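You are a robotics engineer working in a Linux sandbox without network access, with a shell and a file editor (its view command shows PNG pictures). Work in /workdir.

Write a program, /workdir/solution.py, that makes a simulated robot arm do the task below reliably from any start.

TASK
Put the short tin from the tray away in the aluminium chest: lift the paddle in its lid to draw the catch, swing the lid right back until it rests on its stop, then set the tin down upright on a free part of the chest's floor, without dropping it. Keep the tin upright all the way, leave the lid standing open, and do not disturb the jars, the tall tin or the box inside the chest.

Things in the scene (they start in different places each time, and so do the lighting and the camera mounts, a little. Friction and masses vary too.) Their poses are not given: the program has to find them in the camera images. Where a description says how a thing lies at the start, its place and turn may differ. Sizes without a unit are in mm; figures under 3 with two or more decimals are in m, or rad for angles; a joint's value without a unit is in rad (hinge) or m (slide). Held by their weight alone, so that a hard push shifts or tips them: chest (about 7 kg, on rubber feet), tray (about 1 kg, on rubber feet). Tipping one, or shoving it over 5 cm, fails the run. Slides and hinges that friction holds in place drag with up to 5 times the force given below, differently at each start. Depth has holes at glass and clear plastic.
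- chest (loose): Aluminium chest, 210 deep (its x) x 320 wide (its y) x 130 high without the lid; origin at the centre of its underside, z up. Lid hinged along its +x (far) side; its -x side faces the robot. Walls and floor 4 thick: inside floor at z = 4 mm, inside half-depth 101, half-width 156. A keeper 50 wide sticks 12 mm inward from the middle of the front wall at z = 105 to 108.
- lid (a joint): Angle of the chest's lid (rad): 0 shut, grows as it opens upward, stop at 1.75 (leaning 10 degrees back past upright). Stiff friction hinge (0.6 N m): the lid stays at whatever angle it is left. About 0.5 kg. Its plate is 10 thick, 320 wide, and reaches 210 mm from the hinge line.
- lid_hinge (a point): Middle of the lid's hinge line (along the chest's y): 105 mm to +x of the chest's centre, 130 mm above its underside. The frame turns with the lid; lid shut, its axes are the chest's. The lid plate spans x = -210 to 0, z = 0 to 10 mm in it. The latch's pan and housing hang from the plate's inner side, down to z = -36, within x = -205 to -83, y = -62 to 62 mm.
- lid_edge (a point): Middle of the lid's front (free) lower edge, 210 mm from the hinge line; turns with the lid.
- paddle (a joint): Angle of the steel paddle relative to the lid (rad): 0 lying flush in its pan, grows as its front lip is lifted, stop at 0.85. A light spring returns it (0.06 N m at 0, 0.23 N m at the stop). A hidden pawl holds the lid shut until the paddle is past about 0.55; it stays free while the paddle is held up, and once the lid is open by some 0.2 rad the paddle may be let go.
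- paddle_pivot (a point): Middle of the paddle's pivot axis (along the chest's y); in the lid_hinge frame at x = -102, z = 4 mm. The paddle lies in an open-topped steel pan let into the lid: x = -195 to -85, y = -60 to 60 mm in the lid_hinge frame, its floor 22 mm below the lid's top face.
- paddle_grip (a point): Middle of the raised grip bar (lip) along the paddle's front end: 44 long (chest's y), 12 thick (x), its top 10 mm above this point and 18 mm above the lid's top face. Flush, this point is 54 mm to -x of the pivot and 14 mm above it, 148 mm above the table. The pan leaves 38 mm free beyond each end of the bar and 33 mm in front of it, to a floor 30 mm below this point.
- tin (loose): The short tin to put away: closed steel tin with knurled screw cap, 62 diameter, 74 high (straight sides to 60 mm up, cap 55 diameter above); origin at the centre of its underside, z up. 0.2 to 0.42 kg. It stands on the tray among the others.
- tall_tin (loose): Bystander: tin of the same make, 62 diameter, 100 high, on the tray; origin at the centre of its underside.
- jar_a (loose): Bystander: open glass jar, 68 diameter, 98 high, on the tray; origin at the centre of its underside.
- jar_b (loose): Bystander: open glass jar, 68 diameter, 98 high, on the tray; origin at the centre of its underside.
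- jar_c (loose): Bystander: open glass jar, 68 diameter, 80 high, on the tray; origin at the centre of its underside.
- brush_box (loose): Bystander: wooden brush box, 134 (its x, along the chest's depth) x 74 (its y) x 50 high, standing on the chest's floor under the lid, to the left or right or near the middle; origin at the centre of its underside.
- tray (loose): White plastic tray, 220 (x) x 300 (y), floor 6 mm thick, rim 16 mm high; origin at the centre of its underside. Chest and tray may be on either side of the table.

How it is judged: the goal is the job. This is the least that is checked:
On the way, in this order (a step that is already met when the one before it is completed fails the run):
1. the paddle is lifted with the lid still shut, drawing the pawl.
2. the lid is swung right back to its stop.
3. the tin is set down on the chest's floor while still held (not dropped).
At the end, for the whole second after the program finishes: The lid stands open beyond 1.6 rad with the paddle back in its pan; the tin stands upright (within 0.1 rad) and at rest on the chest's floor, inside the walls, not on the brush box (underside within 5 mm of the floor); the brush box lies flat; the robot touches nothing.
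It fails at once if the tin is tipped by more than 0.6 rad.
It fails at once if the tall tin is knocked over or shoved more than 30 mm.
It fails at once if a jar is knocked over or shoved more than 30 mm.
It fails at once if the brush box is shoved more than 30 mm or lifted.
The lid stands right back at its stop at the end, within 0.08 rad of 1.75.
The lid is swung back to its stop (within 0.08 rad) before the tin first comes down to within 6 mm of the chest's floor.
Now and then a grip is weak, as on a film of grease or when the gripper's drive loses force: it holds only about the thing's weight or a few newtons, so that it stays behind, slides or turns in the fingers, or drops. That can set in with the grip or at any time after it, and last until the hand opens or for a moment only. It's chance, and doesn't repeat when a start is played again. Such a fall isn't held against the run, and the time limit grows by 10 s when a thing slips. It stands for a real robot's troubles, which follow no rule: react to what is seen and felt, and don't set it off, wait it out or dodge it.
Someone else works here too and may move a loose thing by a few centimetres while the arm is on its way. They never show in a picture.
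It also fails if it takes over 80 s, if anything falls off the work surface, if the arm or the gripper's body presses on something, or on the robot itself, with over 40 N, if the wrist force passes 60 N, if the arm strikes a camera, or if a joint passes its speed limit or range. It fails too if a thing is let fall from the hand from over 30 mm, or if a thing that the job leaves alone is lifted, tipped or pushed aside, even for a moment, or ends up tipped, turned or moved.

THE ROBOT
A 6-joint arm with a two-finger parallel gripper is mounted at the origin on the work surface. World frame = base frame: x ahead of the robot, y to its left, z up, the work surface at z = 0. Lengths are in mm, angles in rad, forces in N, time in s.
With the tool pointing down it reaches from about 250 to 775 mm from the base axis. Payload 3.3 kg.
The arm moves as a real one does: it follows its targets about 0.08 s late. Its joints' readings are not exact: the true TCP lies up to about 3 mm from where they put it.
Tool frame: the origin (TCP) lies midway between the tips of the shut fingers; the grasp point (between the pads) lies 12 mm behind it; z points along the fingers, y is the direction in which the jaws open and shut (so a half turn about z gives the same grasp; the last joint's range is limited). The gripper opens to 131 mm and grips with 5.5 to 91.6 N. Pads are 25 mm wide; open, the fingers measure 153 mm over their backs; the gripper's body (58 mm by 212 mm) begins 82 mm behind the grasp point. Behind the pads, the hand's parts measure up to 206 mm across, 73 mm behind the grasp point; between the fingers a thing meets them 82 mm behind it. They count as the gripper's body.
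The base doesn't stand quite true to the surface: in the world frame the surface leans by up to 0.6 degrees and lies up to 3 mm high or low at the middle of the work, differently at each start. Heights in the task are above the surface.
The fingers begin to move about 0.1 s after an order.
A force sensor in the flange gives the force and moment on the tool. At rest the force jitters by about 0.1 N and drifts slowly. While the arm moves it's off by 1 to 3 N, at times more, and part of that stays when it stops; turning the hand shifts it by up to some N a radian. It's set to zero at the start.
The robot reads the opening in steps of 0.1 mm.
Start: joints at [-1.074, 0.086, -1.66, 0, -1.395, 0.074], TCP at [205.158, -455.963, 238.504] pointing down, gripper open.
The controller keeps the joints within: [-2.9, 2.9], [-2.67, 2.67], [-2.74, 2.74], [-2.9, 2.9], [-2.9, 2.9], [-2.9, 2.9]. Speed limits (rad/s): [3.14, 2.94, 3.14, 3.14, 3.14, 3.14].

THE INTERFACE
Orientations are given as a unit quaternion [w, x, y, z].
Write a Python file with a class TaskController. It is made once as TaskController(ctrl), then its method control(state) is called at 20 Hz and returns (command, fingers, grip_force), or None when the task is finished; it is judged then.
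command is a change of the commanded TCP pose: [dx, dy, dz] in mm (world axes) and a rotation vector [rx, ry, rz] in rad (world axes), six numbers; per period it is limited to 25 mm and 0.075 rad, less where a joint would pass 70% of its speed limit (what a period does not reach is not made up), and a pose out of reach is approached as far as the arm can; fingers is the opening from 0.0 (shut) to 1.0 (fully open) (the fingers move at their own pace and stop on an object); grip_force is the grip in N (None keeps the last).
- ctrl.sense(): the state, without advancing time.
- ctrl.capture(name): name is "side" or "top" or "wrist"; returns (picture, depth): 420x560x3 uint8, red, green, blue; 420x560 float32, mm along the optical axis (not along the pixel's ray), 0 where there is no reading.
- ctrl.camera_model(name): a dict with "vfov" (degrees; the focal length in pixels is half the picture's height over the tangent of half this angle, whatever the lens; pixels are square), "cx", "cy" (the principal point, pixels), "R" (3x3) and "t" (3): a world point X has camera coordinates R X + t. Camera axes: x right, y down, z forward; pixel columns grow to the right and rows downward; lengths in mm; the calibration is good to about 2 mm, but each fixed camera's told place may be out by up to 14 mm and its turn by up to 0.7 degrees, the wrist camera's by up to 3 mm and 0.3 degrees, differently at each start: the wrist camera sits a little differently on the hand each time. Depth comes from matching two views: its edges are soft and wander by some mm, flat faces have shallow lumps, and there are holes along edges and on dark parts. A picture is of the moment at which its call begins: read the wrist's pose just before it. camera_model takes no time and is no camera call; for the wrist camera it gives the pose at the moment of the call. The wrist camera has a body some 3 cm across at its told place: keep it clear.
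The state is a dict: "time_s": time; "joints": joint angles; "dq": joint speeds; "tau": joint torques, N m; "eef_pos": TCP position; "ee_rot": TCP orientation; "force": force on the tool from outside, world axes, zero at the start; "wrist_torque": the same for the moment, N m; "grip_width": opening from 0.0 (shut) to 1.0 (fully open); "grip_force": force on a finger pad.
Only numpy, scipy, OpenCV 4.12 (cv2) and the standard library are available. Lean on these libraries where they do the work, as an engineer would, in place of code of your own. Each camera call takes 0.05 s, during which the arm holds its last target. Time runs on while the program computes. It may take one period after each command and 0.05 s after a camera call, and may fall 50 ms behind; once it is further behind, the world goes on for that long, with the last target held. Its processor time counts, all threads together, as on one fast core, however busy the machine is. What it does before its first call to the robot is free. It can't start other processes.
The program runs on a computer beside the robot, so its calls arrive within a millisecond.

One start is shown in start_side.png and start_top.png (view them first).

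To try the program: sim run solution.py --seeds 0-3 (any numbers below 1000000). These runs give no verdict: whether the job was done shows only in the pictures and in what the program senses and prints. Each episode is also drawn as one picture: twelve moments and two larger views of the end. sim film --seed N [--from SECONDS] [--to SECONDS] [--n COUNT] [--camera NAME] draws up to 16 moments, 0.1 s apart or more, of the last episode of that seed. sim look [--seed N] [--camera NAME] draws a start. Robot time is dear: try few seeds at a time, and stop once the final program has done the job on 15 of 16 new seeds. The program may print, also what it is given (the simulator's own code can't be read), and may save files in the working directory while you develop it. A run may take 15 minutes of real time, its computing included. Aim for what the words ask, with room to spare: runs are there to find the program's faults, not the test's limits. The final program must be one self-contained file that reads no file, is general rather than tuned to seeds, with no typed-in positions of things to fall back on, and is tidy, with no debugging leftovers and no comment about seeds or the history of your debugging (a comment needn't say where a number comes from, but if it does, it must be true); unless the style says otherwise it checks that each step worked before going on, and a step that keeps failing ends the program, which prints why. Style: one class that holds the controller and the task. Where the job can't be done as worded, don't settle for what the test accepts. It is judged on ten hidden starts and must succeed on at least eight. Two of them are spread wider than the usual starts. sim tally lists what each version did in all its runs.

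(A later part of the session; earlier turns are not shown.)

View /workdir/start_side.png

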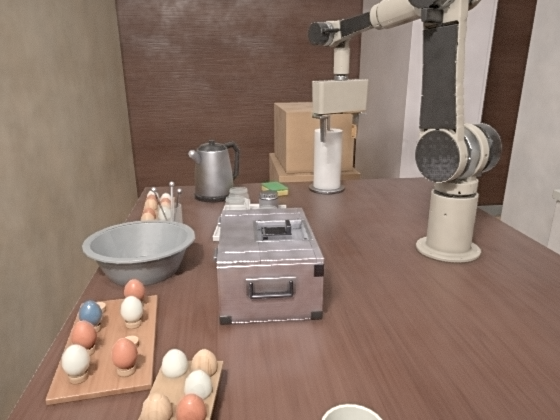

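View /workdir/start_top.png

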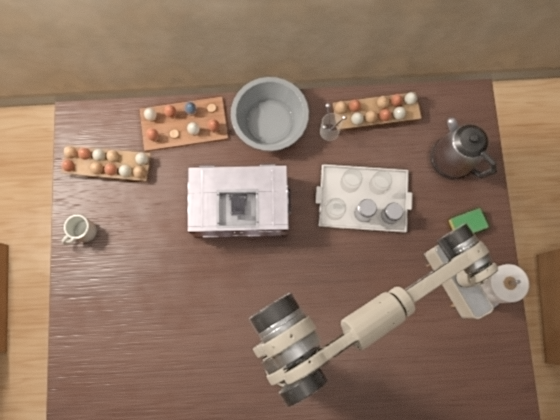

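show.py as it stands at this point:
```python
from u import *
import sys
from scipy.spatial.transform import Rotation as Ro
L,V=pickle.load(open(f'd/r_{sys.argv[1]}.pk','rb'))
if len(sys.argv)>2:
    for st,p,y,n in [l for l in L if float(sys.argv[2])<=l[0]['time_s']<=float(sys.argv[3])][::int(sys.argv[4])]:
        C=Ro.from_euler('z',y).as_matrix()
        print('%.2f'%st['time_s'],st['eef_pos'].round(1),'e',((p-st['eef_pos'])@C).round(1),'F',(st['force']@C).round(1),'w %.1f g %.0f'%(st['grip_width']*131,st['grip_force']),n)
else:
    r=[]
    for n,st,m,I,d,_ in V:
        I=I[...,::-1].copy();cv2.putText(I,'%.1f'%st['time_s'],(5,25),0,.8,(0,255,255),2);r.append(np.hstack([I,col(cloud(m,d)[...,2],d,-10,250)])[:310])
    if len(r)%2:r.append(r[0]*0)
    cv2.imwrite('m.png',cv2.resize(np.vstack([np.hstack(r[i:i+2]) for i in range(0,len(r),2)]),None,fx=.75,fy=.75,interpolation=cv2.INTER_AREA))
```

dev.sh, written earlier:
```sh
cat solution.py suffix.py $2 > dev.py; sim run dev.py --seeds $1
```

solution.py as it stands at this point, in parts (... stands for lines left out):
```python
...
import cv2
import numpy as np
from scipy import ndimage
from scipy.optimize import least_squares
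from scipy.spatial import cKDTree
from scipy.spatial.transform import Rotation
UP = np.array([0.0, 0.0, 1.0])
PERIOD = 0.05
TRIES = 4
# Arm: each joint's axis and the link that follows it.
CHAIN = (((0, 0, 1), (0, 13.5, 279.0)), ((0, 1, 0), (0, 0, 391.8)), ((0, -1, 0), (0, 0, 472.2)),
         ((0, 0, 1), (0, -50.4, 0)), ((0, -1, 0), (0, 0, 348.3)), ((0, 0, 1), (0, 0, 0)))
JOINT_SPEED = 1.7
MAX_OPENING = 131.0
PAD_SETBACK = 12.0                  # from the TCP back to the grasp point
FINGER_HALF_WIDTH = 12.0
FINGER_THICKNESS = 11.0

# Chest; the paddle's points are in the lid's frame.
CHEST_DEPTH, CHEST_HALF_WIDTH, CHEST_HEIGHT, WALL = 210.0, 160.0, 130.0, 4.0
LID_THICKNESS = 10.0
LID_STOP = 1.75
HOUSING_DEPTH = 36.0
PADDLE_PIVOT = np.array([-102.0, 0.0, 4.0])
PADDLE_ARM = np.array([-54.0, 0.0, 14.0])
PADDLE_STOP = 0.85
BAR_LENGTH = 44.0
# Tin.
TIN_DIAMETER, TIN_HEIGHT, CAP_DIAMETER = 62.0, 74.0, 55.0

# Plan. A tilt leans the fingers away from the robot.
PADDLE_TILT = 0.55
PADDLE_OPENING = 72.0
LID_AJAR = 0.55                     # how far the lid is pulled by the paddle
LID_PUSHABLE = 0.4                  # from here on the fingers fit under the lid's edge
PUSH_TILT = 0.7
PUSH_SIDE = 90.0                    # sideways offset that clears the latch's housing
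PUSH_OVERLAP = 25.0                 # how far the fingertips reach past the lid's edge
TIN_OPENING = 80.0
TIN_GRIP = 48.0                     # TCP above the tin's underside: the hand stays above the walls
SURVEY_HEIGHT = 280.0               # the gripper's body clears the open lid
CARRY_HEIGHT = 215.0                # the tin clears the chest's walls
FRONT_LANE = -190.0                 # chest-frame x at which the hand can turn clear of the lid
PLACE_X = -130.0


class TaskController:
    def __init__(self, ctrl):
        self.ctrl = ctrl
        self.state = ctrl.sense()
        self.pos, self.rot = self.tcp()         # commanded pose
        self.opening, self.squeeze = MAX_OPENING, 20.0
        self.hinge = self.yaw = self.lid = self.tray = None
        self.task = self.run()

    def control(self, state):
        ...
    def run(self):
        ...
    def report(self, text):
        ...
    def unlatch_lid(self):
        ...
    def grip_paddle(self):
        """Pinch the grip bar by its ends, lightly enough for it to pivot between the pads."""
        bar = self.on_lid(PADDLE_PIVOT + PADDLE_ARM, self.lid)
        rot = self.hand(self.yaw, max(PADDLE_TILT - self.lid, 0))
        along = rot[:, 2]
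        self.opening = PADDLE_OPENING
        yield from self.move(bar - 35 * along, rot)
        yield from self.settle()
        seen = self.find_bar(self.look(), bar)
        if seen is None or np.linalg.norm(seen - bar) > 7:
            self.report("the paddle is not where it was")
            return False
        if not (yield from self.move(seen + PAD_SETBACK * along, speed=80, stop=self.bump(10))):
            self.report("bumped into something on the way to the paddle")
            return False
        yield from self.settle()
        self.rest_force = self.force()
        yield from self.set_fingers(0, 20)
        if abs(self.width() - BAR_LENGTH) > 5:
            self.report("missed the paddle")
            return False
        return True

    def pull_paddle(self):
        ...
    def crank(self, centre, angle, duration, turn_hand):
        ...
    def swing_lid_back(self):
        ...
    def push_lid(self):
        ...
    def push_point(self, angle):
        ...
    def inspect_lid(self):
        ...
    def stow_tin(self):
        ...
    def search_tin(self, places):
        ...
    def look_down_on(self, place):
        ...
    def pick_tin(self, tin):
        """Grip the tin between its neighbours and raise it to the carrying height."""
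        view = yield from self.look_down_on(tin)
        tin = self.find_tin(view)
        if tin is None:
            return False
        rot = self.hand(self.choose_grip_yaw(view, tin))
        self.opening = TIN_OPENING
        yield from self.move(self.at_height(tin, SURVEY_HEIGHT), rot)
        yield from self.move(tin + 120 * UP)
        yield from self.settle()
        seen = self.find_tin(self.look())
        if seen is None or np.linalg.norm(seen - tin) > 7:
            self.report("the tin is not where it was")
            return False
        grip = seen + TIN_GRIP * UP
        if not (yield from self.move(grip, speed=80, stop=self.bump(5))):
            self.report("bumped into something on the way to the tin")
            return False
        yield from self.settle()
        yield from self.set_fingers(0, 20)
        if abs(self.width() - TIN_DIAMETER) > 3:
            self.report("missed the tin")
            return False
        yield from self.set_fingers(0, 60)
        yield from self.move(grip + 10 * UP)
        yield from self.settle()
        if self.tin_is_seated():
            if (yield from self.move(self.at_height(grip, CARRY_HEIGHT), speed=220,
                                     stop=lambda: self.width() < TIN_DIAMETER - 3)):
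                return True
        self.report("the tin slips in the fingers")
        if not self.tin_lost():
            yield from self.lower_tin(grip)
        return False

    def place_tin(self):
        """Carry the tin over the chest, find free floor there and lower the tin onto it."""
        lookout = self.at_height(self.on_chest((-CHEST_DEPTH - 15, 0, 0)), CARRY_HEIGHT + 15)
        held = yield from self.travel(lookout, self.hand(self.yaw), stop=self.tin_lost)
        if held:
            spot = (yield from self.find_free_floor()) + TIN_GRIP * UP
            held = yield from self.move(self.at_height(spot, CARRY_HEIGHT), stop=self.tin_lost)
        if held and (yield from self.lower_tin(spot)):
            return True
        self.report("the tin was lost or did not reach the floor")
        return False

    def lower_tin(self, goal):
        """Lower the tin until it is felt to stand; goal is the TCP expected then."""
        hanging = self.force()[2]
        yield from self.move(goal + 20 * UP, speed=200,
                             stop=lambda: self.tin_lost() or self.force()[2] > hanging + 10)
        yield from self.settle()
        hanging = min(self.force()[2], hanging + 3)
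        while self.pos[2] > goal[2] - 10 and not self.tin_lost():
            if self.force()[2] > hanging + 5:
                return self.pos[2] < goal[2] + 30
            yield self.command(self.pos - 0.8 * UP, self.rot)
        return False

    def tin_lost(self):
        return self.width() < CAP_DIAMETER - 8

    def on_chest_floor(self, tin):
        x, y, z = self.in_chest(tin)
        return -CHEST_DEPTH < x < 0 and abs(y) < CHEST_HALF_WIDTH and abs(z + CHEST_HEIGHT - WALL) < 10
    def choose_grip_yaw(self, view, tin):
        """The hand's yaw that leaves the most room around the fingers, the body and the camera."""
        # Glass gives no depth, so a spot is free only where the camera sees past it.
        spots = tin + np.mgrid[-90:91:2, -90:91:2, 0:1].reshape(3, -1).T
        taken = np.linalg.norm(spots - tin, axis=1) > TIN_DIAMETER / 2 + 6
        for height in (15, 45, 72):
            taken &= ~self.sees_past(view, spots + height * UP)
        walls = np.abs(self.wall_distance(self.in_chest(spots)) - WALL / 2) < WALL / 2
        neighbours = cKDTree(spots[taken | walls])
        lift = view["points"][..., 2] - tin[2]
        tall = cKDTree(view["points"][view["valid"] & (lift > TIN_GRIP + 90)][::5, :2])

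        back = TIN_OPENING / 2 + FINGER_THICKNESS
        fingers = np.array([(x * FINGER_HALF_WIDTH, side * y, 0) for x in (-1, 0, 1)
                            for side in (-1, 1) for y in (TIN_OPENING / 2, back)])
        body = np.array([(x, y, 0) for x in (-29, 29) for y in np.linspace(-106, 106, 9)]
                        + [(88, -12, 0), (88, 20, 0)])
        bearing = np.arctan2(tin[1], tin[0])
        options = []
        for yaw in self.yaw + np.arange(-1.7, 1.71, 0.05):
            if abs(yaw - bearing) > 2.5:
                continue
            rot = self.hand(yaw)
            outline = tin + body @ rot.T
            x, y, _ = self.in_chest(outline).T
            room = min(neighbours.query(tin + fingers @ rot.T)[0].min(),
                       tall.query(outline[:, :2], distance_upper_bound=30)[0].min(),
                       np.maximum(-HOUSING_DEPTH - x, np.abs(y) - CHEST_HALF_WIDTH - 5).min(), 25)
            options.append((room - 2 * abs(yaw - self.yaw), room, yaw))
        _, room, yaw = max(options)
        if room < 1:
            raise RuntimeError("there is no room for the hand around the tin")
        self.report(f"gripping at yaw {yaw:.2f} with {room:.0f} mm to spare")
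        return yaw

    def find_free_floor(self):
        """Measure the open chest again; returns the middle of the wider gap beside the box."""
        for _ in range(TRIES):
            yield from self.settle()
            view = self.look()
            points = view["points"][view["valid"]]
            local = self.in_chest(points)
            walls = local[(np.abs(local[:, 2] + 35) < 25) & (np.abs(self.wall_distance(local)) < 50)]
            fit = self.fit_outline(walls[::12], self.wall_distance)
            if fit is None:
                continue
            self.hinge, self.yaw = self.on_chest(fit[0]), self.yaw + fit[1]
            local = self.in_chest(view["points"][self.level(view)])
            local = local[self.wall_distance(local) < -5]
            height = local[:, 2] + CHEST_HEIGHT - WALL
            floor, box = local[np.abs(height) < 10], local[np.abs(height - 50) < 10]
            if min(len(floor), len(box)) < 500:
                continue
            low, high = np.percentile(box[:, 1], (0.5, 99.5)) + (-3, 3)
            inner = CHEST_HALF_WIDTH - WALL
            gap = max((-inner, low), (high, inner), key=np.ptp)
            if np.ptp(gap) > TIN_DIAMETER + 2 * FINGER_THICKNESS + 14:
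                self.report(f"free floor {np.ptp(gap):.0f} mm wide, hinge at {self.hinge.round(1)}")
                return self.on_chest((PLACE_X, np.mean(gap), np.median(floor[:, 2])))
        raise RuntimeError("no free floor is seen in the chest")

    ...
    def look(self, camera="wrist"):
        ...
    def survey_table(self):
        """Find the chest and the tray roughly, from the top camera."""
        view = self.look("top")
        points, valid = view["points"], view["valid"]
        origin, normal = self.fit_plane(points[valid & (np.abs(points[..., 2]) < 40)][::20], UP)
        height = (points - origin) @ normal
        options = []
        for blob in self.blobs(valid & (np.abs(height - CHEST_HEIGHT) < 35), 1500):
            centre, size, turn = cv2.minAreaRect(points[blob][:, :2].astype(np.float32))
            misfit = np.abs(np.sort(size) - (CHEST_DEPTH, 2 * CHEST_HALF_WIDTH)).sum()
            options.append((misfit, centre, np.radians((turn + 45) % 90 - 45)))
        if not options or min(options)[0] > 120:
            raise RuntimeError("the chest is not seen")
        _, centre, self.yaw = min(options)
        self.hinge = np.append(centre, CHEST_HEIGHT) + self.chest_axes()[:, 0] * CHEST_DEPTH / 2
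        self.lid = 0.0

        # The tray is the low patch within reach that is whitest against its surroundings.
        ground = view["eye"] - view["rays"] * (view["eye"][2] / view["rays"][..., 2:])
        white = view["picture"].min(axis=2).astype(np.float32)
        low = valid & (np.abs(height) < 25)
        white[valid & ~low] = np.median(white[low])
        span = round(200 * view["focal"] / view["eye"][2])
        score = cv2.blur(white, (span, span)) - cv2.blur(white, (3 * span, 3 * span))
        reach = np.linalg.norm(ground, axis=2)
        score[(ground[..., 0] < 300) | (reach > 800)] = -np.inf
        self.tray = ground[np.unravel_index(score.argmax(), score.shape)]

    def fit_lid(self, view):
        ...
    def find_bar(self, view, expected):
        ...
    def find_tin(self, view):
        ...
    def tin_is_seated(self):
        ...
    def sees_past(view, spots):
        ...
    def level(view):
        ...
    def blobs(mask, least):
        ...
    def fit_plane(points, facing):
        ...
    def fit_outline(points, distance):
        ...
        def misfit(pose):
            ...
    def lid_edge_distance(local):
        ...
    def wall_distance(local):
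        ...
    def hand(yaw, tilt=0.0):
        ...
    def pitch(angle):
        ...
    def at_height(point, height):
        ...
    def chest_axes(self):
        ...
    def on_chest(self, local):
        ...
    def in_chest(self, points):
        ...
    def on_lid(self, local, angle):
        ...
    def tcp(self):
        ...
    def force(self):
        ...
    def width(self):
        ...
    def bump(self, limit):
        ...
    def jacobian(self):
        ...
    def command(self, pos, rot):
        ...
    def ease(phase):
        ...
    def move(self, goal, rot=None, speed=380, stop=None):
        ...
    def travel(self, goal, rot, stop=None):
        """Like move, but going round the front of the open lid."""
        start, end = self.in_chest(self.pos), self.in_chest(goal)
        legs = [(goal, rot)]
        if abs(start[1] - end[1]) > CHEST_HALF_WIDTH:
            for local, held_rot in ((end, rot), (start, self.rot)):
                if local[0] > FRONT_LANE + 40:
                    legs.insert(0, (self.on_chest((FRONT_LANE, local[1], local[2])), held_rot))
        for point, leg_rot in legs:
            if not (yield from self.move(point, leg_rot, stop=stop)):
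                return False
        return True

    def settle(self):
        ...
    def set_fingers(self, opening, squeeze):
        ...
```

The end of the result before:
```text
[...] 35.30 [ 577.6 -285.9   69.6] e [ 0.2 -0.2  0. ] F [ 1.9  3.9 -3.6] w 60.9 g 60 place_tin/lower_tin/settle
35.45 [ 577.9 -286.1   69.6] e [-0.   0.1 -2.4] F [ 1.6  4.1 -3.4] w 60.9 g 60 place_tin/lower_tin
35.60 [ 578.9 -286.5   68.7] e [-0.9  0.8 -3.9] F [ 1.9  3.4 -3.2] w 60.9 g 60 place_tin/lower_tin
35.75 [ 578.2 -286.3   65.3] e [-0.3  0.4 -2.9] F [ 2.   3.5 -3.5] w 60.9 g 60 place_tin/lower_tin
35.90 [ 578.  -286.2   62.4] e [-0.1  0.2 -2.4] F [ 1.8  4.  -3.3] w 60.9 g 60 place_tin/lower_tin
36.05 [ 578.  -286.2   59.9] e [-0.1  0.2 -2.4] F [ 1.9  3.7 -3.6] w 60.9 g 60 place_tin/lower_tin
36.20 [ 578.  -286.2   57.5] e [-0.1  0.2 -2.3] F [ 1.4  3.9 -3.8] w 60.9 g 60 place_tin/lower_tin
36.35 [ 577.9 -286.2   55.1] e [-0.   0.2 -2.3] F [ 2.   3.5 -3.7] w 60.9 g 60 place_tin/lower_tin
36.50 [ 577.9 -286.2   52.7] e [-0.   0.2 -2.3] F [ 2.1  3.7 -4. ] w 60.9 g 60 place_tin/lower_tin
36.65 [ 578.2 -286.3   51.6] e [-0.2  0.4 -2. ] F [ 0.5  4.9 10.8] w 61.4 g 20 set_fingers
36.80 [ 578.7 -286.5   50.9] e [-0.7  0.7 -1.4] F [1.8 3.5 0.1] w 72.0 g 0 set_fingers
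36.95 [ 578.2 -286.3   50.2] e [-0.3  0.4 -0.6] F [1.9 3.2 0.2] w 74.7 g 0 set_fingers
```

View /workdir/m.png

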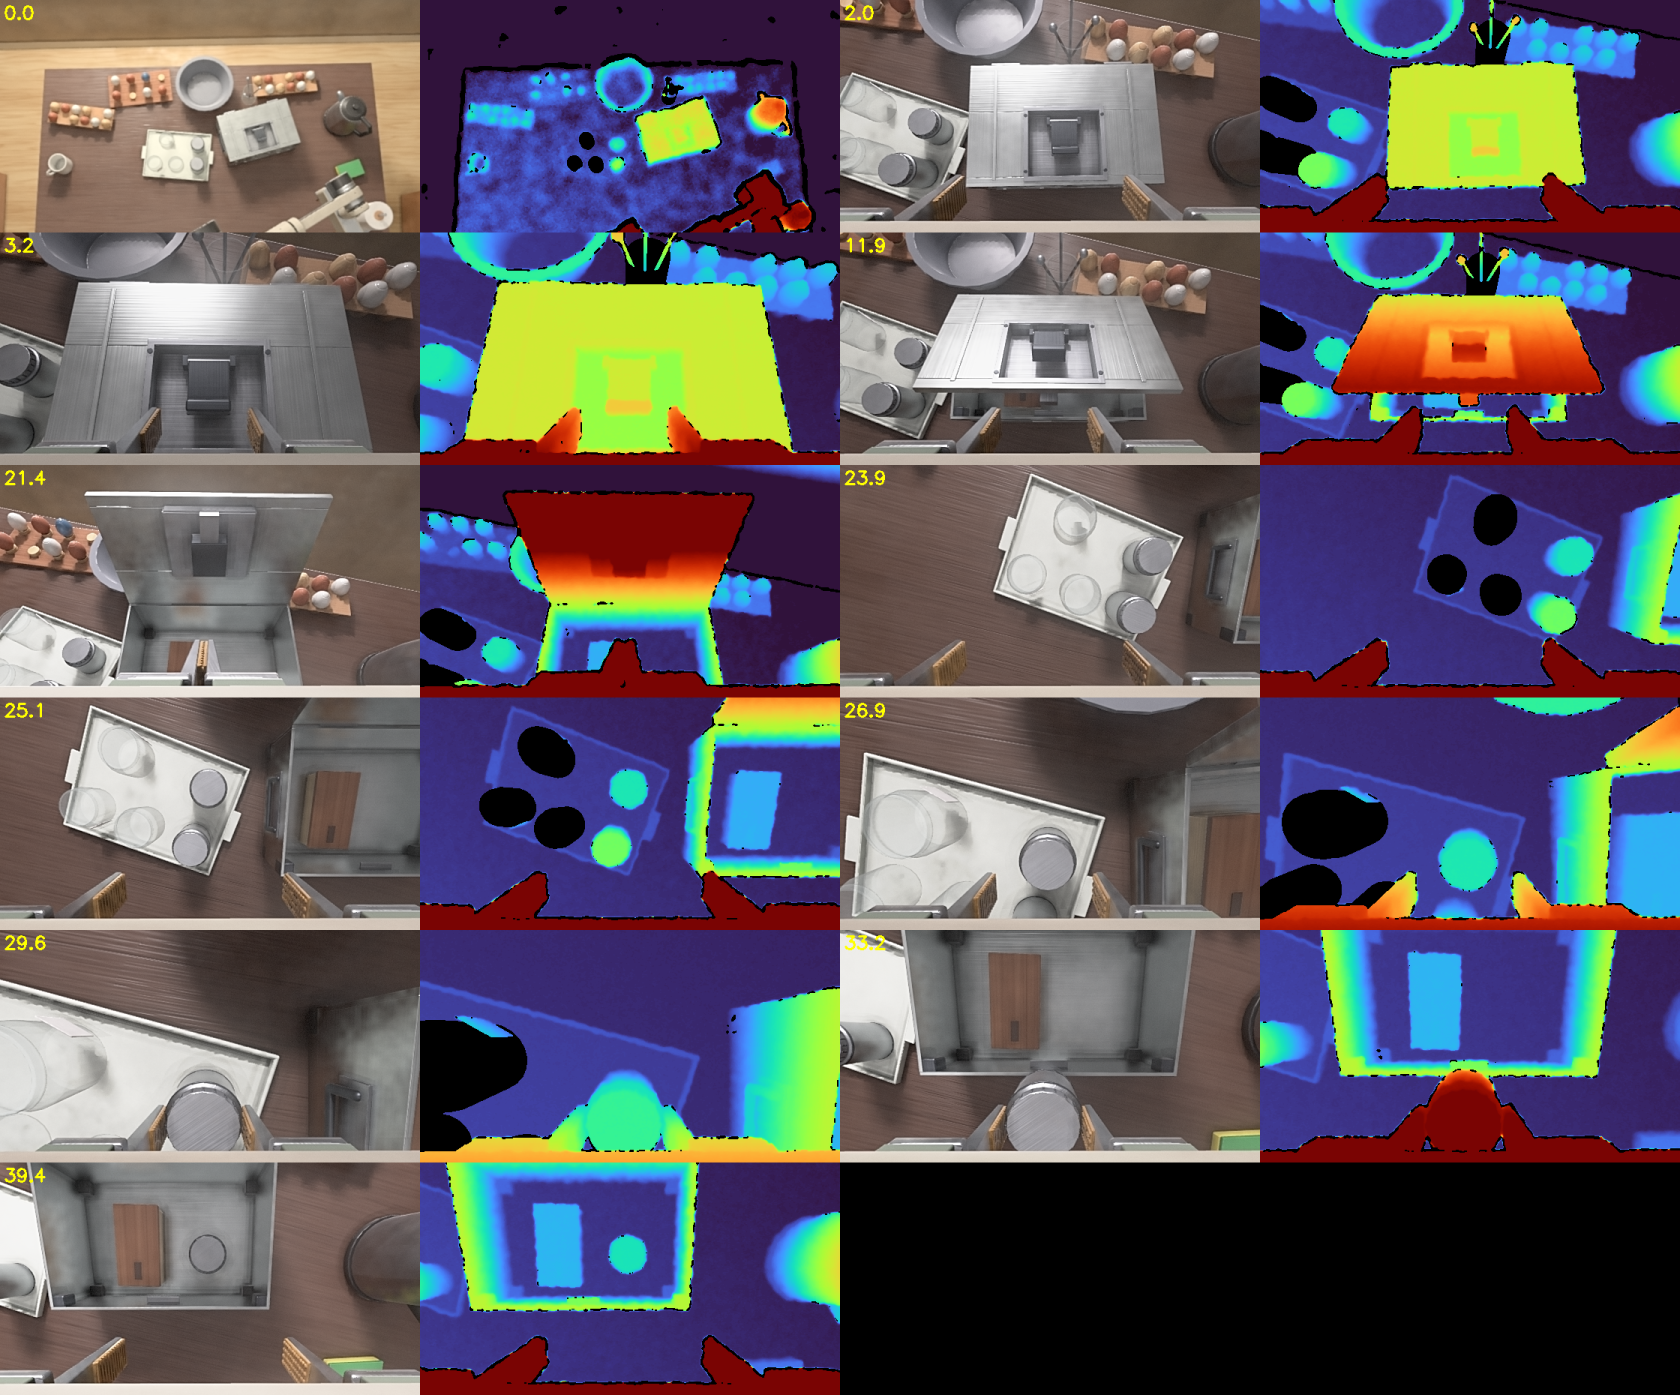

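```bash
cd /workdir; cat > ed.py <<'E'
def edit(*pairs):
    s=open('solution.py').read()
    for a,b in zip(pairs[::2],pairs[1::2]):
        if isinstance(a,tuple):
            assert s.count(a[0])==1,a
            i=s.index(a[0]);j=s.index(a[1],i);s=s[:i]+b+s[j:]
        else:
            assert s.count(a)==1,a
            s=s.replace(a,b)
    open('solution.py','w').write(s)
E
python3 - <<'E'
from ed import edit
edit('FRONT_LANE = -190.0 ','FRONT_LANE = -150.0 ',
'PLACE_X = -130.0','SIDE_LANE = 300.0                   # the same for y\nPLACE_X = -130.0',
'''                if local[0] > FRONT_LANE + 40:
                    legs.insert(0, (self.on_chest((FRONT_LANE, local[1], local[2])), held_rot))
''','''                if local[0] > FRONT_LANE + 25:
                    corner = (FRONT_LANE, np.clip(local[1], -SIDE_LANE, SIDE_LANE), local[2])
                    legs.insert(0, (self.on_chest(corner), held_rot))
''',
'FINGER_THICKNESS = 11.0\n','''FINGER_THICKNESS = 11.0
# Outline of the gripper's body and the camera, seen along the fingers.
HAND_OUTLINE = np.array([(x, y, 0) for x in (-29, 0, 29) for y in np.linspace(-106, 106, 9)]
                        + [(88, -12, 0), (88, 20, 0)])
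''',
('        body = np.array([(x, y, 0) for x in (-29, 29)','        bearing ='),'',
'tin + body @ rot.T','tin + HAND_OUTLINE @ rot.T',
'self.lid = self.tray = None','self.lid = self.tray = self.clutter = None',
'''        self.lid = 0.0
''','''        self.lid = 0.0
        tall = points[valid & (height > CHEST_HEIGHT - 10)]
        self.clutter = cKDTree(tall[self.wall_distance(self.in_chest(tall)) > 25, :2])
''',
'returns the middle of the wider gap beside the box.','returns a spot on its floor with room for the hand.',
('            inner = CHEST_HALF_WIDTH - WALL','        raise RuntimeError("no free floor'),
'''            y = np.arange(-120.0, 121.0)
            spots = self.on_chest([(PLACE_X, side, np.median(floor[:, 2])) for side in y])
            room = (np.minimum(np.maximum(low - y, y - high), CHEST_HALF_WIDTH - WALL - np.abs(y))
                    - TIN_DIAMETER / 2 - FINGER_THICKNESS)
            outlines = spots[:, None] + HAND_OUTLINE @ self.hand(self.yaw).T
            overhead = self.clutter.query(outlines[..., :2], distance_upper_bound=90)[0].min(axis=1)
            score = np.minimum(np.minimum(room, overhead / 3), 30) - 0.01 * np.abs(y)
            best = np.where(room > 7, score, -np.inf).argmax()
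            if room[best] > 7:
                self.report(f"free floor at {spots[best].round(1)} with {room[best]:.0f} mm to spare")
                return spots[best]
''',
'spots = self.on_chest([(PLACE_X, side, np.median(floor[:, 2])) for side in y])','spots = self.on_chest(np.outer(y, (0, 1, 0)) + (PLACE_X, 0, np.median(floor[:, 2])))',
'''self.move(self.at_height(spot, CARRY_HEIGHT), stop=self.tin_lost)''','''self.move(self.at_height(spot, CARRY_HEIGHT), self.hand(self.yaw),
                                        stop=self.tin_lost)''')
E
sh dev.sh 2-7
```

```text
seed 2: ran (41.3 s, 0.05 s of it while the program computed)
  peaks (forces smoothed over 0.04 s; joint_speed as a share of its limit): {'wrist_N': 19.47, 'joint_speed': 0.51}
  printed:
      3.4 s  lid at 0.005 rad, hinge at [599.9 234.4 126.4]
     12.8 s  lid at 0.493 rad, hinge at [598.4 234.8 126.6]
     22.5 s  lid at 1.754 rad, hinge at [599.9 234.9 125.5]
     24.8 s  tin at [580.8 -90.3   3.2]
     25.7 s  gripping at yaw -0.49 with 22 mm to spare
     33.8 s  free floor at [450.  178.7   2.7] with 24 mm to spare
     39.9 s  tin at [449.  177.1   2.3]
     39.9 s  done
    log 6008
seed 3: ran (49.45 s, 0.05 s of it while the program computed)
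  peaks (forces smoothed over 0.04 s; joint_speed as a share of its limit): {'wrist_N': 17.65, 'joint_speed': 0.44}
  printed:
      1.8 s  lid at -0.009 rad, hinge at [ 671.9 -191.4  130.3]
     11.4 s  lid at 0.525 rad, hinge at [ 670.1 -191.3  129.6]
     20.6 s  lid at 1.741 rad, hinge at [ 669.3 -191.   129. ]
     22.6 s  tin at [532.2 371.5   8. ]
     23.8 s  gripping at yaw 0.74 with 25 mm to spare
     28.4 s  the tin slips in the fingers
     33.0 s  tin at [531.  370.7   7.2]
     33.4 s  gripping at yaw 0.74 with 24 mm to spare
     41.9 s  free floor at [ 538.  -111.9    4.3] with 28 mm to spare
     48.0 s  tin at [ 538.  -111.5    3.6]
     48.0 s  done
    log 13875
seed 4: ran (41.3 s)
  peaks (forces smoothed over 0.04 s; joint_speed as a share of its limit): {'wrist_N': 13.62, 'joint_speed': 0.51}
  printed:
      3.1 s  lid at 0.012 rad, hinge at [638.3 169.8 127.9]
     12.5 s  lid at 0.521 rad, hinge at [636.9 169.7 127.7]
     22.0 s  lid at 1.763 rad, hinge at [636.9 170.3 127.1]
     24.4 s  tin at [ 553.2 -134.4    8.7]
     25.6 s  gripping at yaw -1.14 with 25 mm to spare
     33.9 s  free floor at [503.3 173.3   4.4] with 30 mm to spare
     40.0 s  tin at [502.6 174.4   4.8]
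     40.0 s  done
    log 27585
seed 5: ran (39.75 s, 0.05 s of it while the program computed)
  peaks (forces smoothed over 0.04 s; joint_speed as a share of its limit): {'wrist_N': 14.32, 'joint_speed': 0.47}
  printed:
      1.7 s  lid at 0.003 rad, hinge at [ 595.1 -251.1  125.3]
     11.2 s  lid at 0.544 rad, hinge at [ 593.9 -250.4  125.5]
     20.2 s  lid at 1.751 rad, hinge at [ 594.  -249.2  125.7]
     22.8 s  tin at [632.5 180.4   4.9]
     24.0 s  gripping at yaw -0.68 with 25 mm to spare
     32.2 s  free floor at [ 453.8 -310.6   -0.9] with 30 mm to spare
     38.4 s  tin at [ 454.2 -311.4   -0.9]
     38.4 s  done
    log 20592
seed 6: ran (40.95 s)
  peaks (forces smoothed over 0.04 s; joint_speed as a share of its limit): {'wrist_N': 20.28, 'joint_speed': 0.52}
  printed:
      3.0 s  lid at 0.014 rad, hinge at [610.6 189.9 130.9]
     12.2 s  lid at 0.497 rad, hinge at [609.4 189.8 130.8]
     21.9 s  lid at 1.764 rad, hinge at [608.7 189.8 129.4]
     23.9 s  tin at [ 445.5 -152.8   11.1]
     24.9 s  gripping at yaw -1.58 with 23 mm to spare
     33.6 s  free floor at [482.2 221.6   8.1] with 30 mm to spare
     39.6 s  tin at [481.5 221.7   8.5]
     39.6 s  done
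    log 7266
seed 7: ran (40.1 s)
  peaks (forces smoothed over 0.04 s; joint_speed as a share of its limit): {'wrist_N': 16.52, 'joint_speed': 0.43}
  printed:
      1.8 s  lid at 0.003 rad, hinge at [ 638.2 -182.2  129.5]
     10.9 s  lid at 0.534 rad, hinge at [ 636.3 -181.9  129.5]
     20.3 s  lid at 1.751 rad, hinge at [ 635.6 -181.8  128.4]
     22.6 s  tin at [441.2 412.5  11.6]
     24.1 s  gripping at yaw -0.16 with 25 mm to spare
     32.8 s  free floor at [519.9 -92.3   5.7] with 31 mm to spare
     38.8 s  tin at [520.9 -91.1   5.8]
     38.8 s  done
    log 17864
seed 2 drawn, picture: /workdir/pics/film_12_2.png
seed 3 drawn, picture: /workdir/pics/film_12_3.png
seed 4 drawn, picture: /workdir/pics/film_12_4.png
seed 5 drawn, picture: /workdir/pics/film_12_5.png
seed 6 drawn, picture: /workdir/pics/film_12_6.png
seed 7 drawn, picture: /workdir/pics/film_12_7.png
6 run
```

```bash
cd /workdir; python3 show.py 13875; python3 show.py 13875 27 31.5 2; python3 show.py 6008 5.5 11 4; python3 -c "
import cv2,numpy as np
I=[cv2.resize(cv2.imread(f'pics/film_12_{i}.png')[675:],None,fx=.7,fy=.7) for i in range(2,8)]
cv2.imwrite('e.png',np.vstack([np.hstack(I[i:i+2]) for i in (0,2,4)]))"
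```

View /workdir/e.png

```text
27.00 [532.5 369.7  60.6] e [ 0.2  0.2 -3.9] F [-1.  -0.8 -0.5] w 80.0 g 0 pick_tin/move
27.10 [532.6 369.7  57.3] e [ 0.1  0.2 -1.5] F [-1.4 -0.3 -0.8] w 80.0 g 0 pick_tin/move
27.20 [532.6 369.6  56. ] e [ 0.1  0.3 -0.2] F [-1.8 -0.7 -0.8] w 80.0 g 0 pick_tin/settle
27.30 [532.7 369.7  56. ] e [ 0.1  0.2 -0.2] F [-1.7 -0.7 -0.3] w 80.0 g 0 pick_tin/settle
27.40 [532.7 369.7  56. ] e [ 0.1  0.2 -0.2] F [-1.4 -0.5 -0.2] w 80.0 g 0 pick_tin/set_fingers
27.50 [532.7 369.7  56. ] e [ 0.1  0.2 -0.2] F [-1.5 -0.4 -0.5] w 75.0 g 0 pick_tin/set_fingers
27.60 [532.7 369.7  56. ] e [ 0.1  0.2 -0.2] F [-1.5 -0.7 -0. ] w 61.4 g 20 pick_tin/set_fingers
27.70 [532.7 369.7  56. ] e [ 0.1  0.2 -0.2] F [-1.5 -0.6  0.1] w 61.4 g 20 pick_tin/set_fingers
27.80 [532.7 369.7  56. ] e [ 0.1  0.2 -0.2] F [-1.6 -0.4  0.1] w 61.4 g 19 pick_tin/set_fingers
27.90 [532.7 369.7  56. ] e [ 0.1  0.2 -0.2] F [-1.6 -0.5 -0.3] w 61.4 g 14 pick_tin/set_fingers
28.00 [532.7 369.7  56. ] e [0.  0.2 1.1] F [-1.5 -0.6 -0.2] w 61.5 g 14 pick_tin/move
28.10 [532.7 369.7  56. ] e [0.1 0.2 7.3] F [-1.6 -0.6 -0. ] w 61.5 g 14 pick_tin/move
28.20 [531.6 368.9  57.2] e [1.1 1.  8.6] F [-1.  -0.9 -2.9] w 61.4 g 14 pick_tin/move
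28.30 [531.1 368.5  61.9] e [1.7 1.4 3.9] F [-2.7 -0.2 -1.5] w 61.0 g 14 pick_tin/settle
28.40 [532.4 369.3  64.9] e [0.3 0.6 0.9] F [-5.1 -4.3 43.7] w 55.0 g 29 pick_tin/settle
28.55 [533.3 370.2  66.5] e [-0.6 -0.2  3.5] F [-1.   0.6 -1. ] w 54.5 g 14 pick_tin/lower_tin/move
28.65 [531.9 369.1  67.5] e [0.8 0.8 8. ] F [-1.4 -0.8 -3.4] w 54.5 g 14 pick_tin/lower_tin/move
28.75 [531.8 369.   73.2] e [1.  0.9 2.6] F [-1.4 -0.1 -1.6] w 54.2 g 14 pick_tin/lower_tin/settle
28.85 [533.  369.9  76.8] e [-0.3 -0.  -1. ] F [-1.8 -0.3 -1.1] w 53.5 g 14 pick_tin/lower_tin/settle
28.95 [533.1 370.   77. ] e [-0.4 -0.1 -1.2] F [-1.5 -0.  -0.1] w 53.2 g 14 pick_tin/lower_tin/settle
29.05 [533.1 370.   77. ] e [-0.4 -0.1 -1.2] F [-1.7  0.4 -0.4] w 53.2 g 14 pick_tin/lower_tin/settle
29.15 [533.1 370.   77. ] e [-0.4 -0.1 -1.2] F [-1.6  0.1 -0.4] w 53.2 g 14 pick_tin/lower_tin/settle
29.25 [533.1 370.   77. ] e [-0.4 -0.1 -1.2] F [-1.5  0.5 -0.3] w 53.2 g 14 pick_tin/lower_tin/settle
29.35 [533.1 370.   77. ] e [-0.4 -0.1 -2. ] F [-1.5  0.3 -0.4] w 53.2 g 14 pick_tin/lower_tin
29.45 [533.1 370.   77. ] e [-0.4 -0.1 -3.6] F [-1.5  0.3 -0.3] w 53.2 g 14 pick_tin/lower_tin
29.55 [533.1 370.   77. ] e [-0.4 -0.1 -5.2] F [-1.5  0.  -0.3] w 53.2 g 14 pick_tin/lower_tin
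29.65 [533.2 370.1  76.2] e [-0.5 -0.2 -6. ] F [-2.3 -0.3  0.3] w 53.7 g 14 pick_tin/lower_tin
29.75 [533.8 370.6  74. ] e [-1.2 -0.7 -5.4] F [-1.4  0.6  0.9] w 54.1 g 14 pick_tin/lower_tin
29.85 [533.4 370.3  71. ] e [-0.7 -0.3 -4. ] F [-0.8 -0.5  0.9] w 54.4 g 14 pick_tin/lower_tin
29.95 [533.  369.9  68.4] e [-0.3  0.  -3. ] F [-0.4 -1.2  1.5] w 54.5 g 14 pick_tin/lower_tin
30.05 [532.9 369.8  66.5] e [-0.1  0.1 -2.7] F [-0.5 -1.   1.4] w 54.5 g 14 pick_tin/lower_tin
30.15 [533.  369.9  65.9] e [-0.3  0.  -2. ] F [-4.  -1.9 15.4] w 54.5 g 24 set_fingers
30.25 [533.2 370.1  65.6] e [-0.4 -0.1 -1.8] F [-1.4 -0.5  0.7] w 59.5 g 0 set_fingers
30.35 [532.8 369.7  64.4] e [-0.   0.2 -0.6] F [-1.6 -0.9 -0.1] w 67.4 g 0 set_fingers
30.45 [532.5 369.5  63.8] e [ 0.3  0.4 -0. ] F [-1.2 -0.7 -0.3] w 68.4 g 0 set_fingers
30.55 [532.5 369.5  63.8] e [0.3 0.4 1.5] F [-1.2 -0.8 -0.3] w 68.6 g 0 move
30.65 [532.5 369.5  63.8] e [ 0.3  0.4 12.2] F [-1.4 -0.4 -0.1] w 68.6 g 0 move
30.75 [530.3 367.8  66.7] e [ 2.5  2.  28.6] F [-1.4 -1.1 -3. ] w 68.6 g 0 move
30.85 [529.6 367.3  84. ] e [ 3.2  2.5 36.8] F [-1.2  0.4 -1.4] w 68.6 g 0 move
30.95 [530.9 368.3 110.4] e [ 1.9  1.5 39.9] F [-1.9 -0.3 -0.7] w 68.6 g 0 move
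31.05 [531.4 368.7 140. ] e [ 1.4  1.2 41.3] F [-0.6 -1.4  0.3] w 68.6 g 0 move
31.15 [531.7 368.9 171.3] e [ 1.   0.9 40.3] F [-1.6 -1.   0.4] w 68.6 g 0 move
31.25 [532.1 369.2 202.4] e [ 0.6  0.6 36.6] F [-2.3  1.3  0.3] w 68.6 g 0 move
31.35 [532.5 369.5 231. ] e [ 0.3  0.4 30. ] F [-1.2 -0.5 -0.6] w 68.6 g 0 move
31.45 [532.9 369.8 254.6] e [-0.1  0.1 20.8] F [-0.8 -0.6  0.7] w 68.6 g 0 move
5.50 [453.1 268.7 135. ] e [-0.2  0.5  0.1] F [-1.1  0.7  0.6] w 72.0 g 0 grip_paddle/settle
5.70 [453.1 268.7 135. ] e [-0.2  0.5  0.1] F [-0.8  0.9  1. ] w 72.0 g 0 grip_paddle/set_fingers
5.90 [453.4 270.  135. ] e [-0.2 -0.8  0.1] F [-5.2  1.4  2.2] w 43.8 g 20 grip_paddle/set_fingers
6.10 [453.4 270.  135. ] e [ 0.  -0.7  1.4] F [-4.8  3.   2.1] w 43.8 g 20 pull_paddle/crank
6.30 [453.5 269.7 135.8] e [ 1.5 -0.1  5.8] F [ 0.9  9.2 -3.6] w 43.8 g 20 pull_paddle/crank
6.50 [454.9 269.6 140.6] e [3.9 0.1 8.1] F [-1.9  7.1 -6.2] w 43.8 g 20 pull_paddle/crank
6.70 [458.2 268.9 147.5] e [5.8 0.3 9. ] F [-8.6  6.1 -3.8] w 43.8 g 20 pull_paddle/crank
6.90 [463.4 267.7 155.2] e [6.7 0.4 8.5] F [-13.4   3.8   0.4] w 43.9 g 20 pull_paddle/crank
7.10 [469.7 266.2 162. ] e [6.4 0.5 7. ] F [-12.5   3.1   0.7] w 43.9 g 20 pull_paddle/crank
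7.30 [475.7 264.8 167.4] e [4.9 0.6 4.4] F [-6.8  3.9 -4.7] w 43.9 g 20 pull_paddle/crank
7.50 [479.2 264.  170.2] e [2.6 0.7 2.1] F [-6.4  4.4 -6.1] w 43.8 g 20 pull_paddle/set_fingers
7.70 [479.1 263.9 170. ] e [2.7 0.8 2.2] F [-10.9   4.   -4.2] w 43.4 g 80 pull_paddle/set_fingers
7.90 [479.1 263.9 170. ] e [2.7 0.9 3. ] F [-9.4  3.8 -6. ] w 43.4 g 80 pull_paddle/crank
8.10 [479.3 263.9 170.7] e [3.7 1.2 5.1] F [ -2.2   6.3 -12.5] w 43.4 g 80 pull_paddle/crank
8.30 [480.6 263.7 173.8] e [4.6 1.4 6.5] F [ -5.1   6.4 -13.3] w 43.4 g 80 pull_paddle/crank
8.50 [482.6 263.3 178.7] e [5.6 1.5 7.4] F [ -6.4   4.9 -13.4] w 43.4 g 80 pull_paddle/crank
8.70 [485.3 262.9 184.6] e [6.6 1.6 8. ] F [ -8.7   5.  -12.7] w 43.4 g 80 pull_paddle/crank
8.90 [488.7 262.2 191.2] e [7.6 1.6 8.3] F [-10.7   5.  -11.7] w 43.4 g 80 pull_paddle/crank
9.10 [492.8 261.5 198.2] e [8.4 1.6 8.3] F [-12.8   3.7 -10.6] w 43.4 g 80 pull_paddle/crank
9.30 [497.2 260.6 205. ] e [9.1 1.5 7.8] F [-14.    3.   -9.6] w 43.4 g 80 pull_paddle/crank
9.50 [501.9 259.7 211.3] e [9.4 1.4 7.2] F [-15.7   1.8  -8.7] w 43.4 g 80 pull_paddle/crank
9.70 [506.4 258.7 216.7] e [9.4 1.3 6.4] F [-16.3   1.4  -6.6] w 43.4 g 80 pull_paddle/crank
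9.90 [510.5 257.9 221.2] e [8.9 1.1 5.4] F [-17.8   1.1  -5.8] w 43.4 g 80 pull_paddle/crank
10.10 [513.5 257.2 224.4] e [8.  1.  4.4] F [-17.7   1.   -5.4] w 43.4 g 80 pull_paddle/crank
10.30 [515.1 256.9 226. ] e [6.8 1.  3.4] F [-17.6   0.9  -5. ] w 43.4 g 80 set_fingers
10.50 [518.7 255.  227.9] e [2.9 1.9 1.5] F [-0.3  0.6 -0.4] w 58.3 g 0 set_fingers
10.70 [521.  255.3 229.9] e [ 0.7  1.1 -0.5] F [ 0.2  1.6 -0.1] w 71.8 g 0 set_fingers
10.90 [522.1 255.7 231. ] e [-0.3  0.4  9.5] F [-0.4  0.3 -0.4] w 72.0 g 0 move
```

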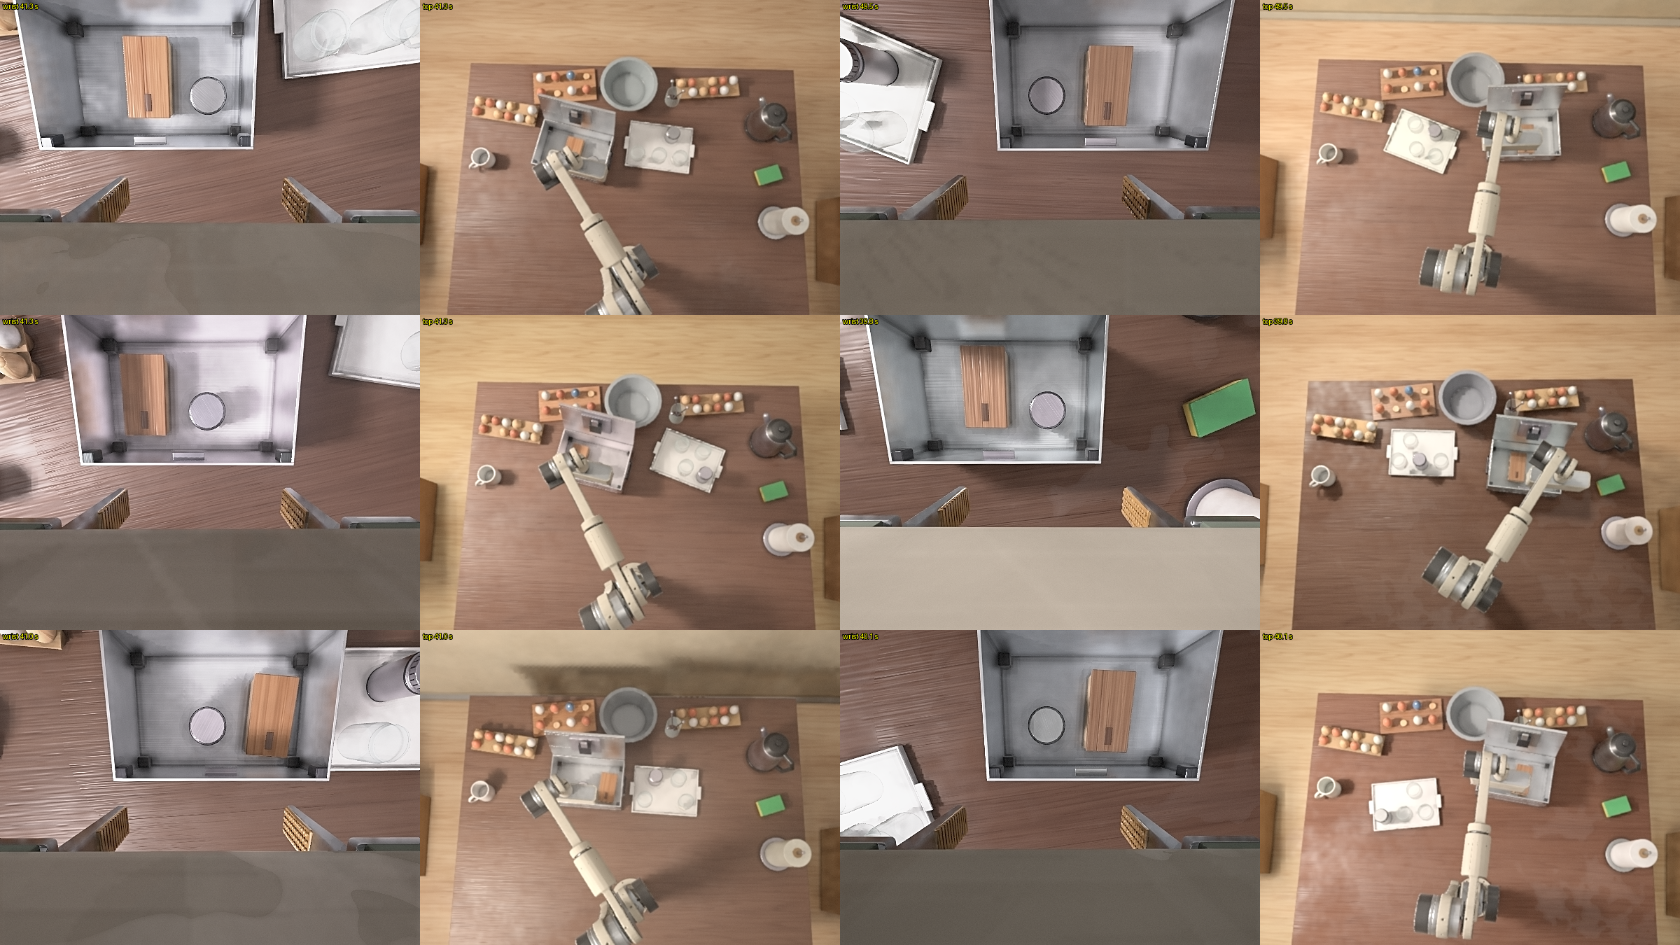

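```bash
cd /workdir; python3 - <<'E'
from ed import edit
edit('LID_PUSHABLE = 0.4 ','LID_PUSHABLE = 0.35','TIN_GRIP = 48.0','TIN_GRIP = 47.0',
('        yield from self.set_fingers(0, 60)','        self.report("the tin slips'),
'''        yield from self.set_fingers(0, 60)
        if (yield from self.move(grip + 10 * UP, stop=self.tin_slipping)):
            yield from self.settle()
            if self.tin_is_seated() and (yield from self.move(self.at_height(grip, CARRY_HEIGHT),
                                                              speed=220, stop=self.tin_slipping)):
                return True
''',
('        yield from self.move(goal + 20 * UP','        yield from self.settle()'),
'''        if self.pos[2] > goal[2] + 18:
            yield from self.move(goal + 18 * UP, speed=200,
                                 stop=lambda: self.tin_lost() or self.force()[2] > hanging + 10)
''',
'    def tin_lost(self):','''    def tin_slipping(self):
        return self.width() < TIN_DIAMETER - 3 or self.state["grip_force"] < self.squeeze / 2

    def tin_lost(self):''')
E
sh dev.sh 8-17 | grep -v drawn
```

```text
seed 8: ran (40.15 s)
  peaks (forces smoothed over 0.04 s; joint_speed as a share of its limit): {'wrist_N': 18.13, 'joint_speed': 0.52}
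  printed:
      3.0 s  lid at 0.009 rad, hinge at [562.6 259.9 127.5]
     12.2 s  lid at 0.499 rad, hinge at [560.9 260.3 127.2]
     21.9 s  lid at 1.759 rad, hinge at [560.4 260.9 125.6]
     24.0 s  tin at [ 540.  -176.8    7.4]
     24.8 s  gripping at yaw -0.35 with 25 mm to spare
     32.8 s  free floor at [423.9 299.    4.2] with 31 mm to spare
     38.8 s  tin at [423.4 298.6   4.7]
     38.8 s  done
    log 15001
seed 9: ran (39.1 s)
  peaks (forces smoothed over 0.04 s; joint_speed as a share of its limit): {'wrist_N': 18.6, 'joint_speed': 0.53}
  printed:
      1.9 s  lid at 0.003 rad, hinge at [ 580.9 -268.5  130.9]
     11.4 s  lid at 0.542 rad, hinge at [ 578.8 -269.2  130.7]
     20.4 s  lid at 1.753 rad, hinge at [ 578.8 -269.5  130.6]
     22.2 s  tin at [496.8 206.5   5.7]
     23.2 s  gripping at yaw -0.55 with 25 mm to spare
     31.7 s  free floor at [ 436.2 -193.9    5.5] with 18 mm to spare
     37.8 s  tin at [ 437.8 -194.6    5.1]
     37.8 s  done
    log 33235
seed 10: ran (41.8 s)
  peaks (forces smoothed over 0.04 s; joint_speed as a share of its limit): {'wrist_N': 21.94, 'joint_speed': 0.55}
  printed:
      3.0 s  lid at 0.013 rad, hinge at [564.  179.9 126.7]
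     12.6 s  lid at 0.510 rad, hinge at [562.7 180.5 126.7]
     22.1 s  lid at 1.762 rad, hinge at [563.7 180.7 125.7]
     24.5 s  tin at [ 421.1 -377.7    3.5]
     26.0 s  gripping at yaw -0.70 with 25 mm to spare
     34.6 s  free floor at [425.7 164.    3.6] with 31 mm to spare
     40.5 s  tin at [425.7 166.9   4.3]
     40.5 s  done
    log 2793
seed 11: ran (40.95 s)
  peaks (forces smoothed over 0.04 s; joint_speed as a share of its limit): {'wrist_N': 18.31, 'joint_speed': 0.44}
  printed:
      3.2 s  lid at 0.001 rad, hinge at [670.9 189.3 123.6]
     12.8 s  lid at 0.499 rad, hinge at [669.7 190.3 123.6]
     22.5 s  lid at 1.751 rad, hinge at [670.  189.7 122.2]
     24.3 s  tin at [ 436.3 -162.     2.4]
     25.3 s  gripping at yaw -1.28 with 21 mm to spare
     33.4 s  free floor at [5.667e+02 3.051e+02 2.000e-01] with 31 mm to spare
     39.6 s  tin at [5.651e+02 3.033e+02 3.000e-01]
     39.6 s  done
    log 34035
seed 12: ran (40.7 s)
  peaks (forces smoothed over 0.04 s; joint_speed as a share of its limit): {'wrist_N': 14.92, 'joint_speed': 0.5}
  printed:
      1.9 s  lid at -0.006 rad, hinge at [ 566.7 -342.2  135.1]
     11.5 s  lid at 0.522 rad, hinge at [ 565.3 -341.7  135. ]
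     20.5 s  lid at 1.743 rad, hinge at [ 564.7 -341.3  134.7]
     23.6 s  tin at [456.3 222.    7.3]
     25.1 s  gripping at yaw -0.59 with 25 mm to spare
     33.5 s  free floor at [ 440.5 -307.8    9.2] with 31 mm to spare
     39.4 s  tin at [ 441.8 -306.4    8.9]
     39.4 s  done
    log 21024
seed 13: ran (41.1 s)
  peaks (forces smoothed over 0.04 s; joint_speed as a share of its limit): {'wrist_N': 15.42, 'joint_speed': 0.43}
  printed:
      1.9 s  lid at 0.005 rad, hinge at [ 652.  -207.9  129.8]
     11.8 s  lid at 0.531 rad, hinge at [ 649.6 -207.5  129.5]
     21.3 s  lid at 1.757 rad, hinge at [ 648.4 -207.9  128.3]
     24.3 s  tin at [382.6 351.5  10.2]
     25.7 s  gripping at yaw -0.69 with 25 mm to spare
     33.9 s  free floor at [ 530.7 -123.9    5.7] with 30 mm to spare
     39.8 s  tin at [ 531.5 -125.1    5.7]
     39.8 s  done
    log 36437
seed 14: ran (47.95 s, 0.05 s of it while the program computed)
  peaks (forces smoothed over 0.04 s; joint_speed as a share of its limit): {'wrist_N': 24.16, 'joint_speed': 0.48}
  printed:
      2.0 s  lid at -0.005 rad, hinge at [ 666.3 -258.8  131.7]
     11.6 s  lid at 0.521 rad, hinge at [ 665.  -258.7  132.1]
     20.4 s  lid at 1.741 rad, hinge at [ 665.5 -258.4  131.2]
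     22.1 s  tin at [385.9 221.    6.1]
     23.3 s  gripping at yaw -0.61 with 25 mm to spare
     27.8 s  the tin slips in the fingers
     31.6 s  tin at [384.5 219.3   4.7]
     31.9 s  gripping at yaw -0.61 with 25 mm to spare
     40.5 s  free floor at [ 548.3 -344.3    5.9] with 31 mm to spare
     46.5 s  tin at [ 549.7 -343.7    6.5]
     46.5 s  done
    log 8048
seed 15: ran (42.75 s, 0.05 s of it while the program computed)
  peaks (forces smoothed over 0.04 s; joint_speed as a share of its limit): {'wrist_N': 16.77, 'joint_speed': 0.51}
  printed:
      3.2 s  lid at 0.009 rad, hinge at [620.6 200.9 126.5]
     12.8 s  lid at 0.505 rad, hinge at [619.9 201.8 126.7]
     22.4 s  lid at 1.762 rad, hinge at [620.  202.  126.1]
     25.0 s  tin at [ 457.5 -444.7   -0.6]
     26.5 s  gripping at yaw -0.27 with 25 mm to spare
     35.4 s  free floor at [481.4 185.    2.2] with 30 mm to spare
     41.4 s  tin at [481.3 188.5   2.8]
     41.4 s  done
    log 34114
seed 16: ran (40.8 s)
  peaks (forces smoothed over 0.04 s; joint_speed as a share of its limit): {'wrist_N': 12.66, 'joint_speed': 0.46}
  printed:
      1.7 s  lid at 0.002 rad, hinge at [ 599.8 -370.   135.3]
     12.0 s  lid at 0.530 rad, hinge at [ 598.  -369.9  135. ]
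     21.3 s  lid at 1.751 rad, hinge at [ 597.4 -369.4  133.7]
     23.9 s  tin at [464.5 244.9   9.5]
     24.6 s  gripping at yaw 0.95 with 22 mm to spare
     33.5 s  free floor at [ 473.2 -312.    10.5] with 30 mm to spare
     39.5 s  tin at [ 473.5 -311.2   10.4]
     39.5 s  done
    log 27071
seed 17: ran (42.4 s)
  peaks (forces smoothed over 0.04 s; joint_speed as a share of its limit): {'wrist_N': 13.86, 'joint_speed': 0.58}
  printed:
      3.5 s  lid at 0.003 rad, hinge at [552.4 294.3 134.7]
     13.0 s  lid at 0.505 rad, hinge at [551.3 294.1 134.3]
     22.5 s  lid at 1.755 rad, hinge at [549.9 294.8 133.4]
     24.9 s  tin at [ 545.4 -263.2    7.3]
     26.4 s  gripping at yaw -0.09 with 25 mm to spare
     35.1 s  free floor at [428.7 367.   10.1] with 31 mm to spare
     41.0 s  tin at [428.  366.3  10.7]
     41.0 s  done
    log 40740
10 run
```

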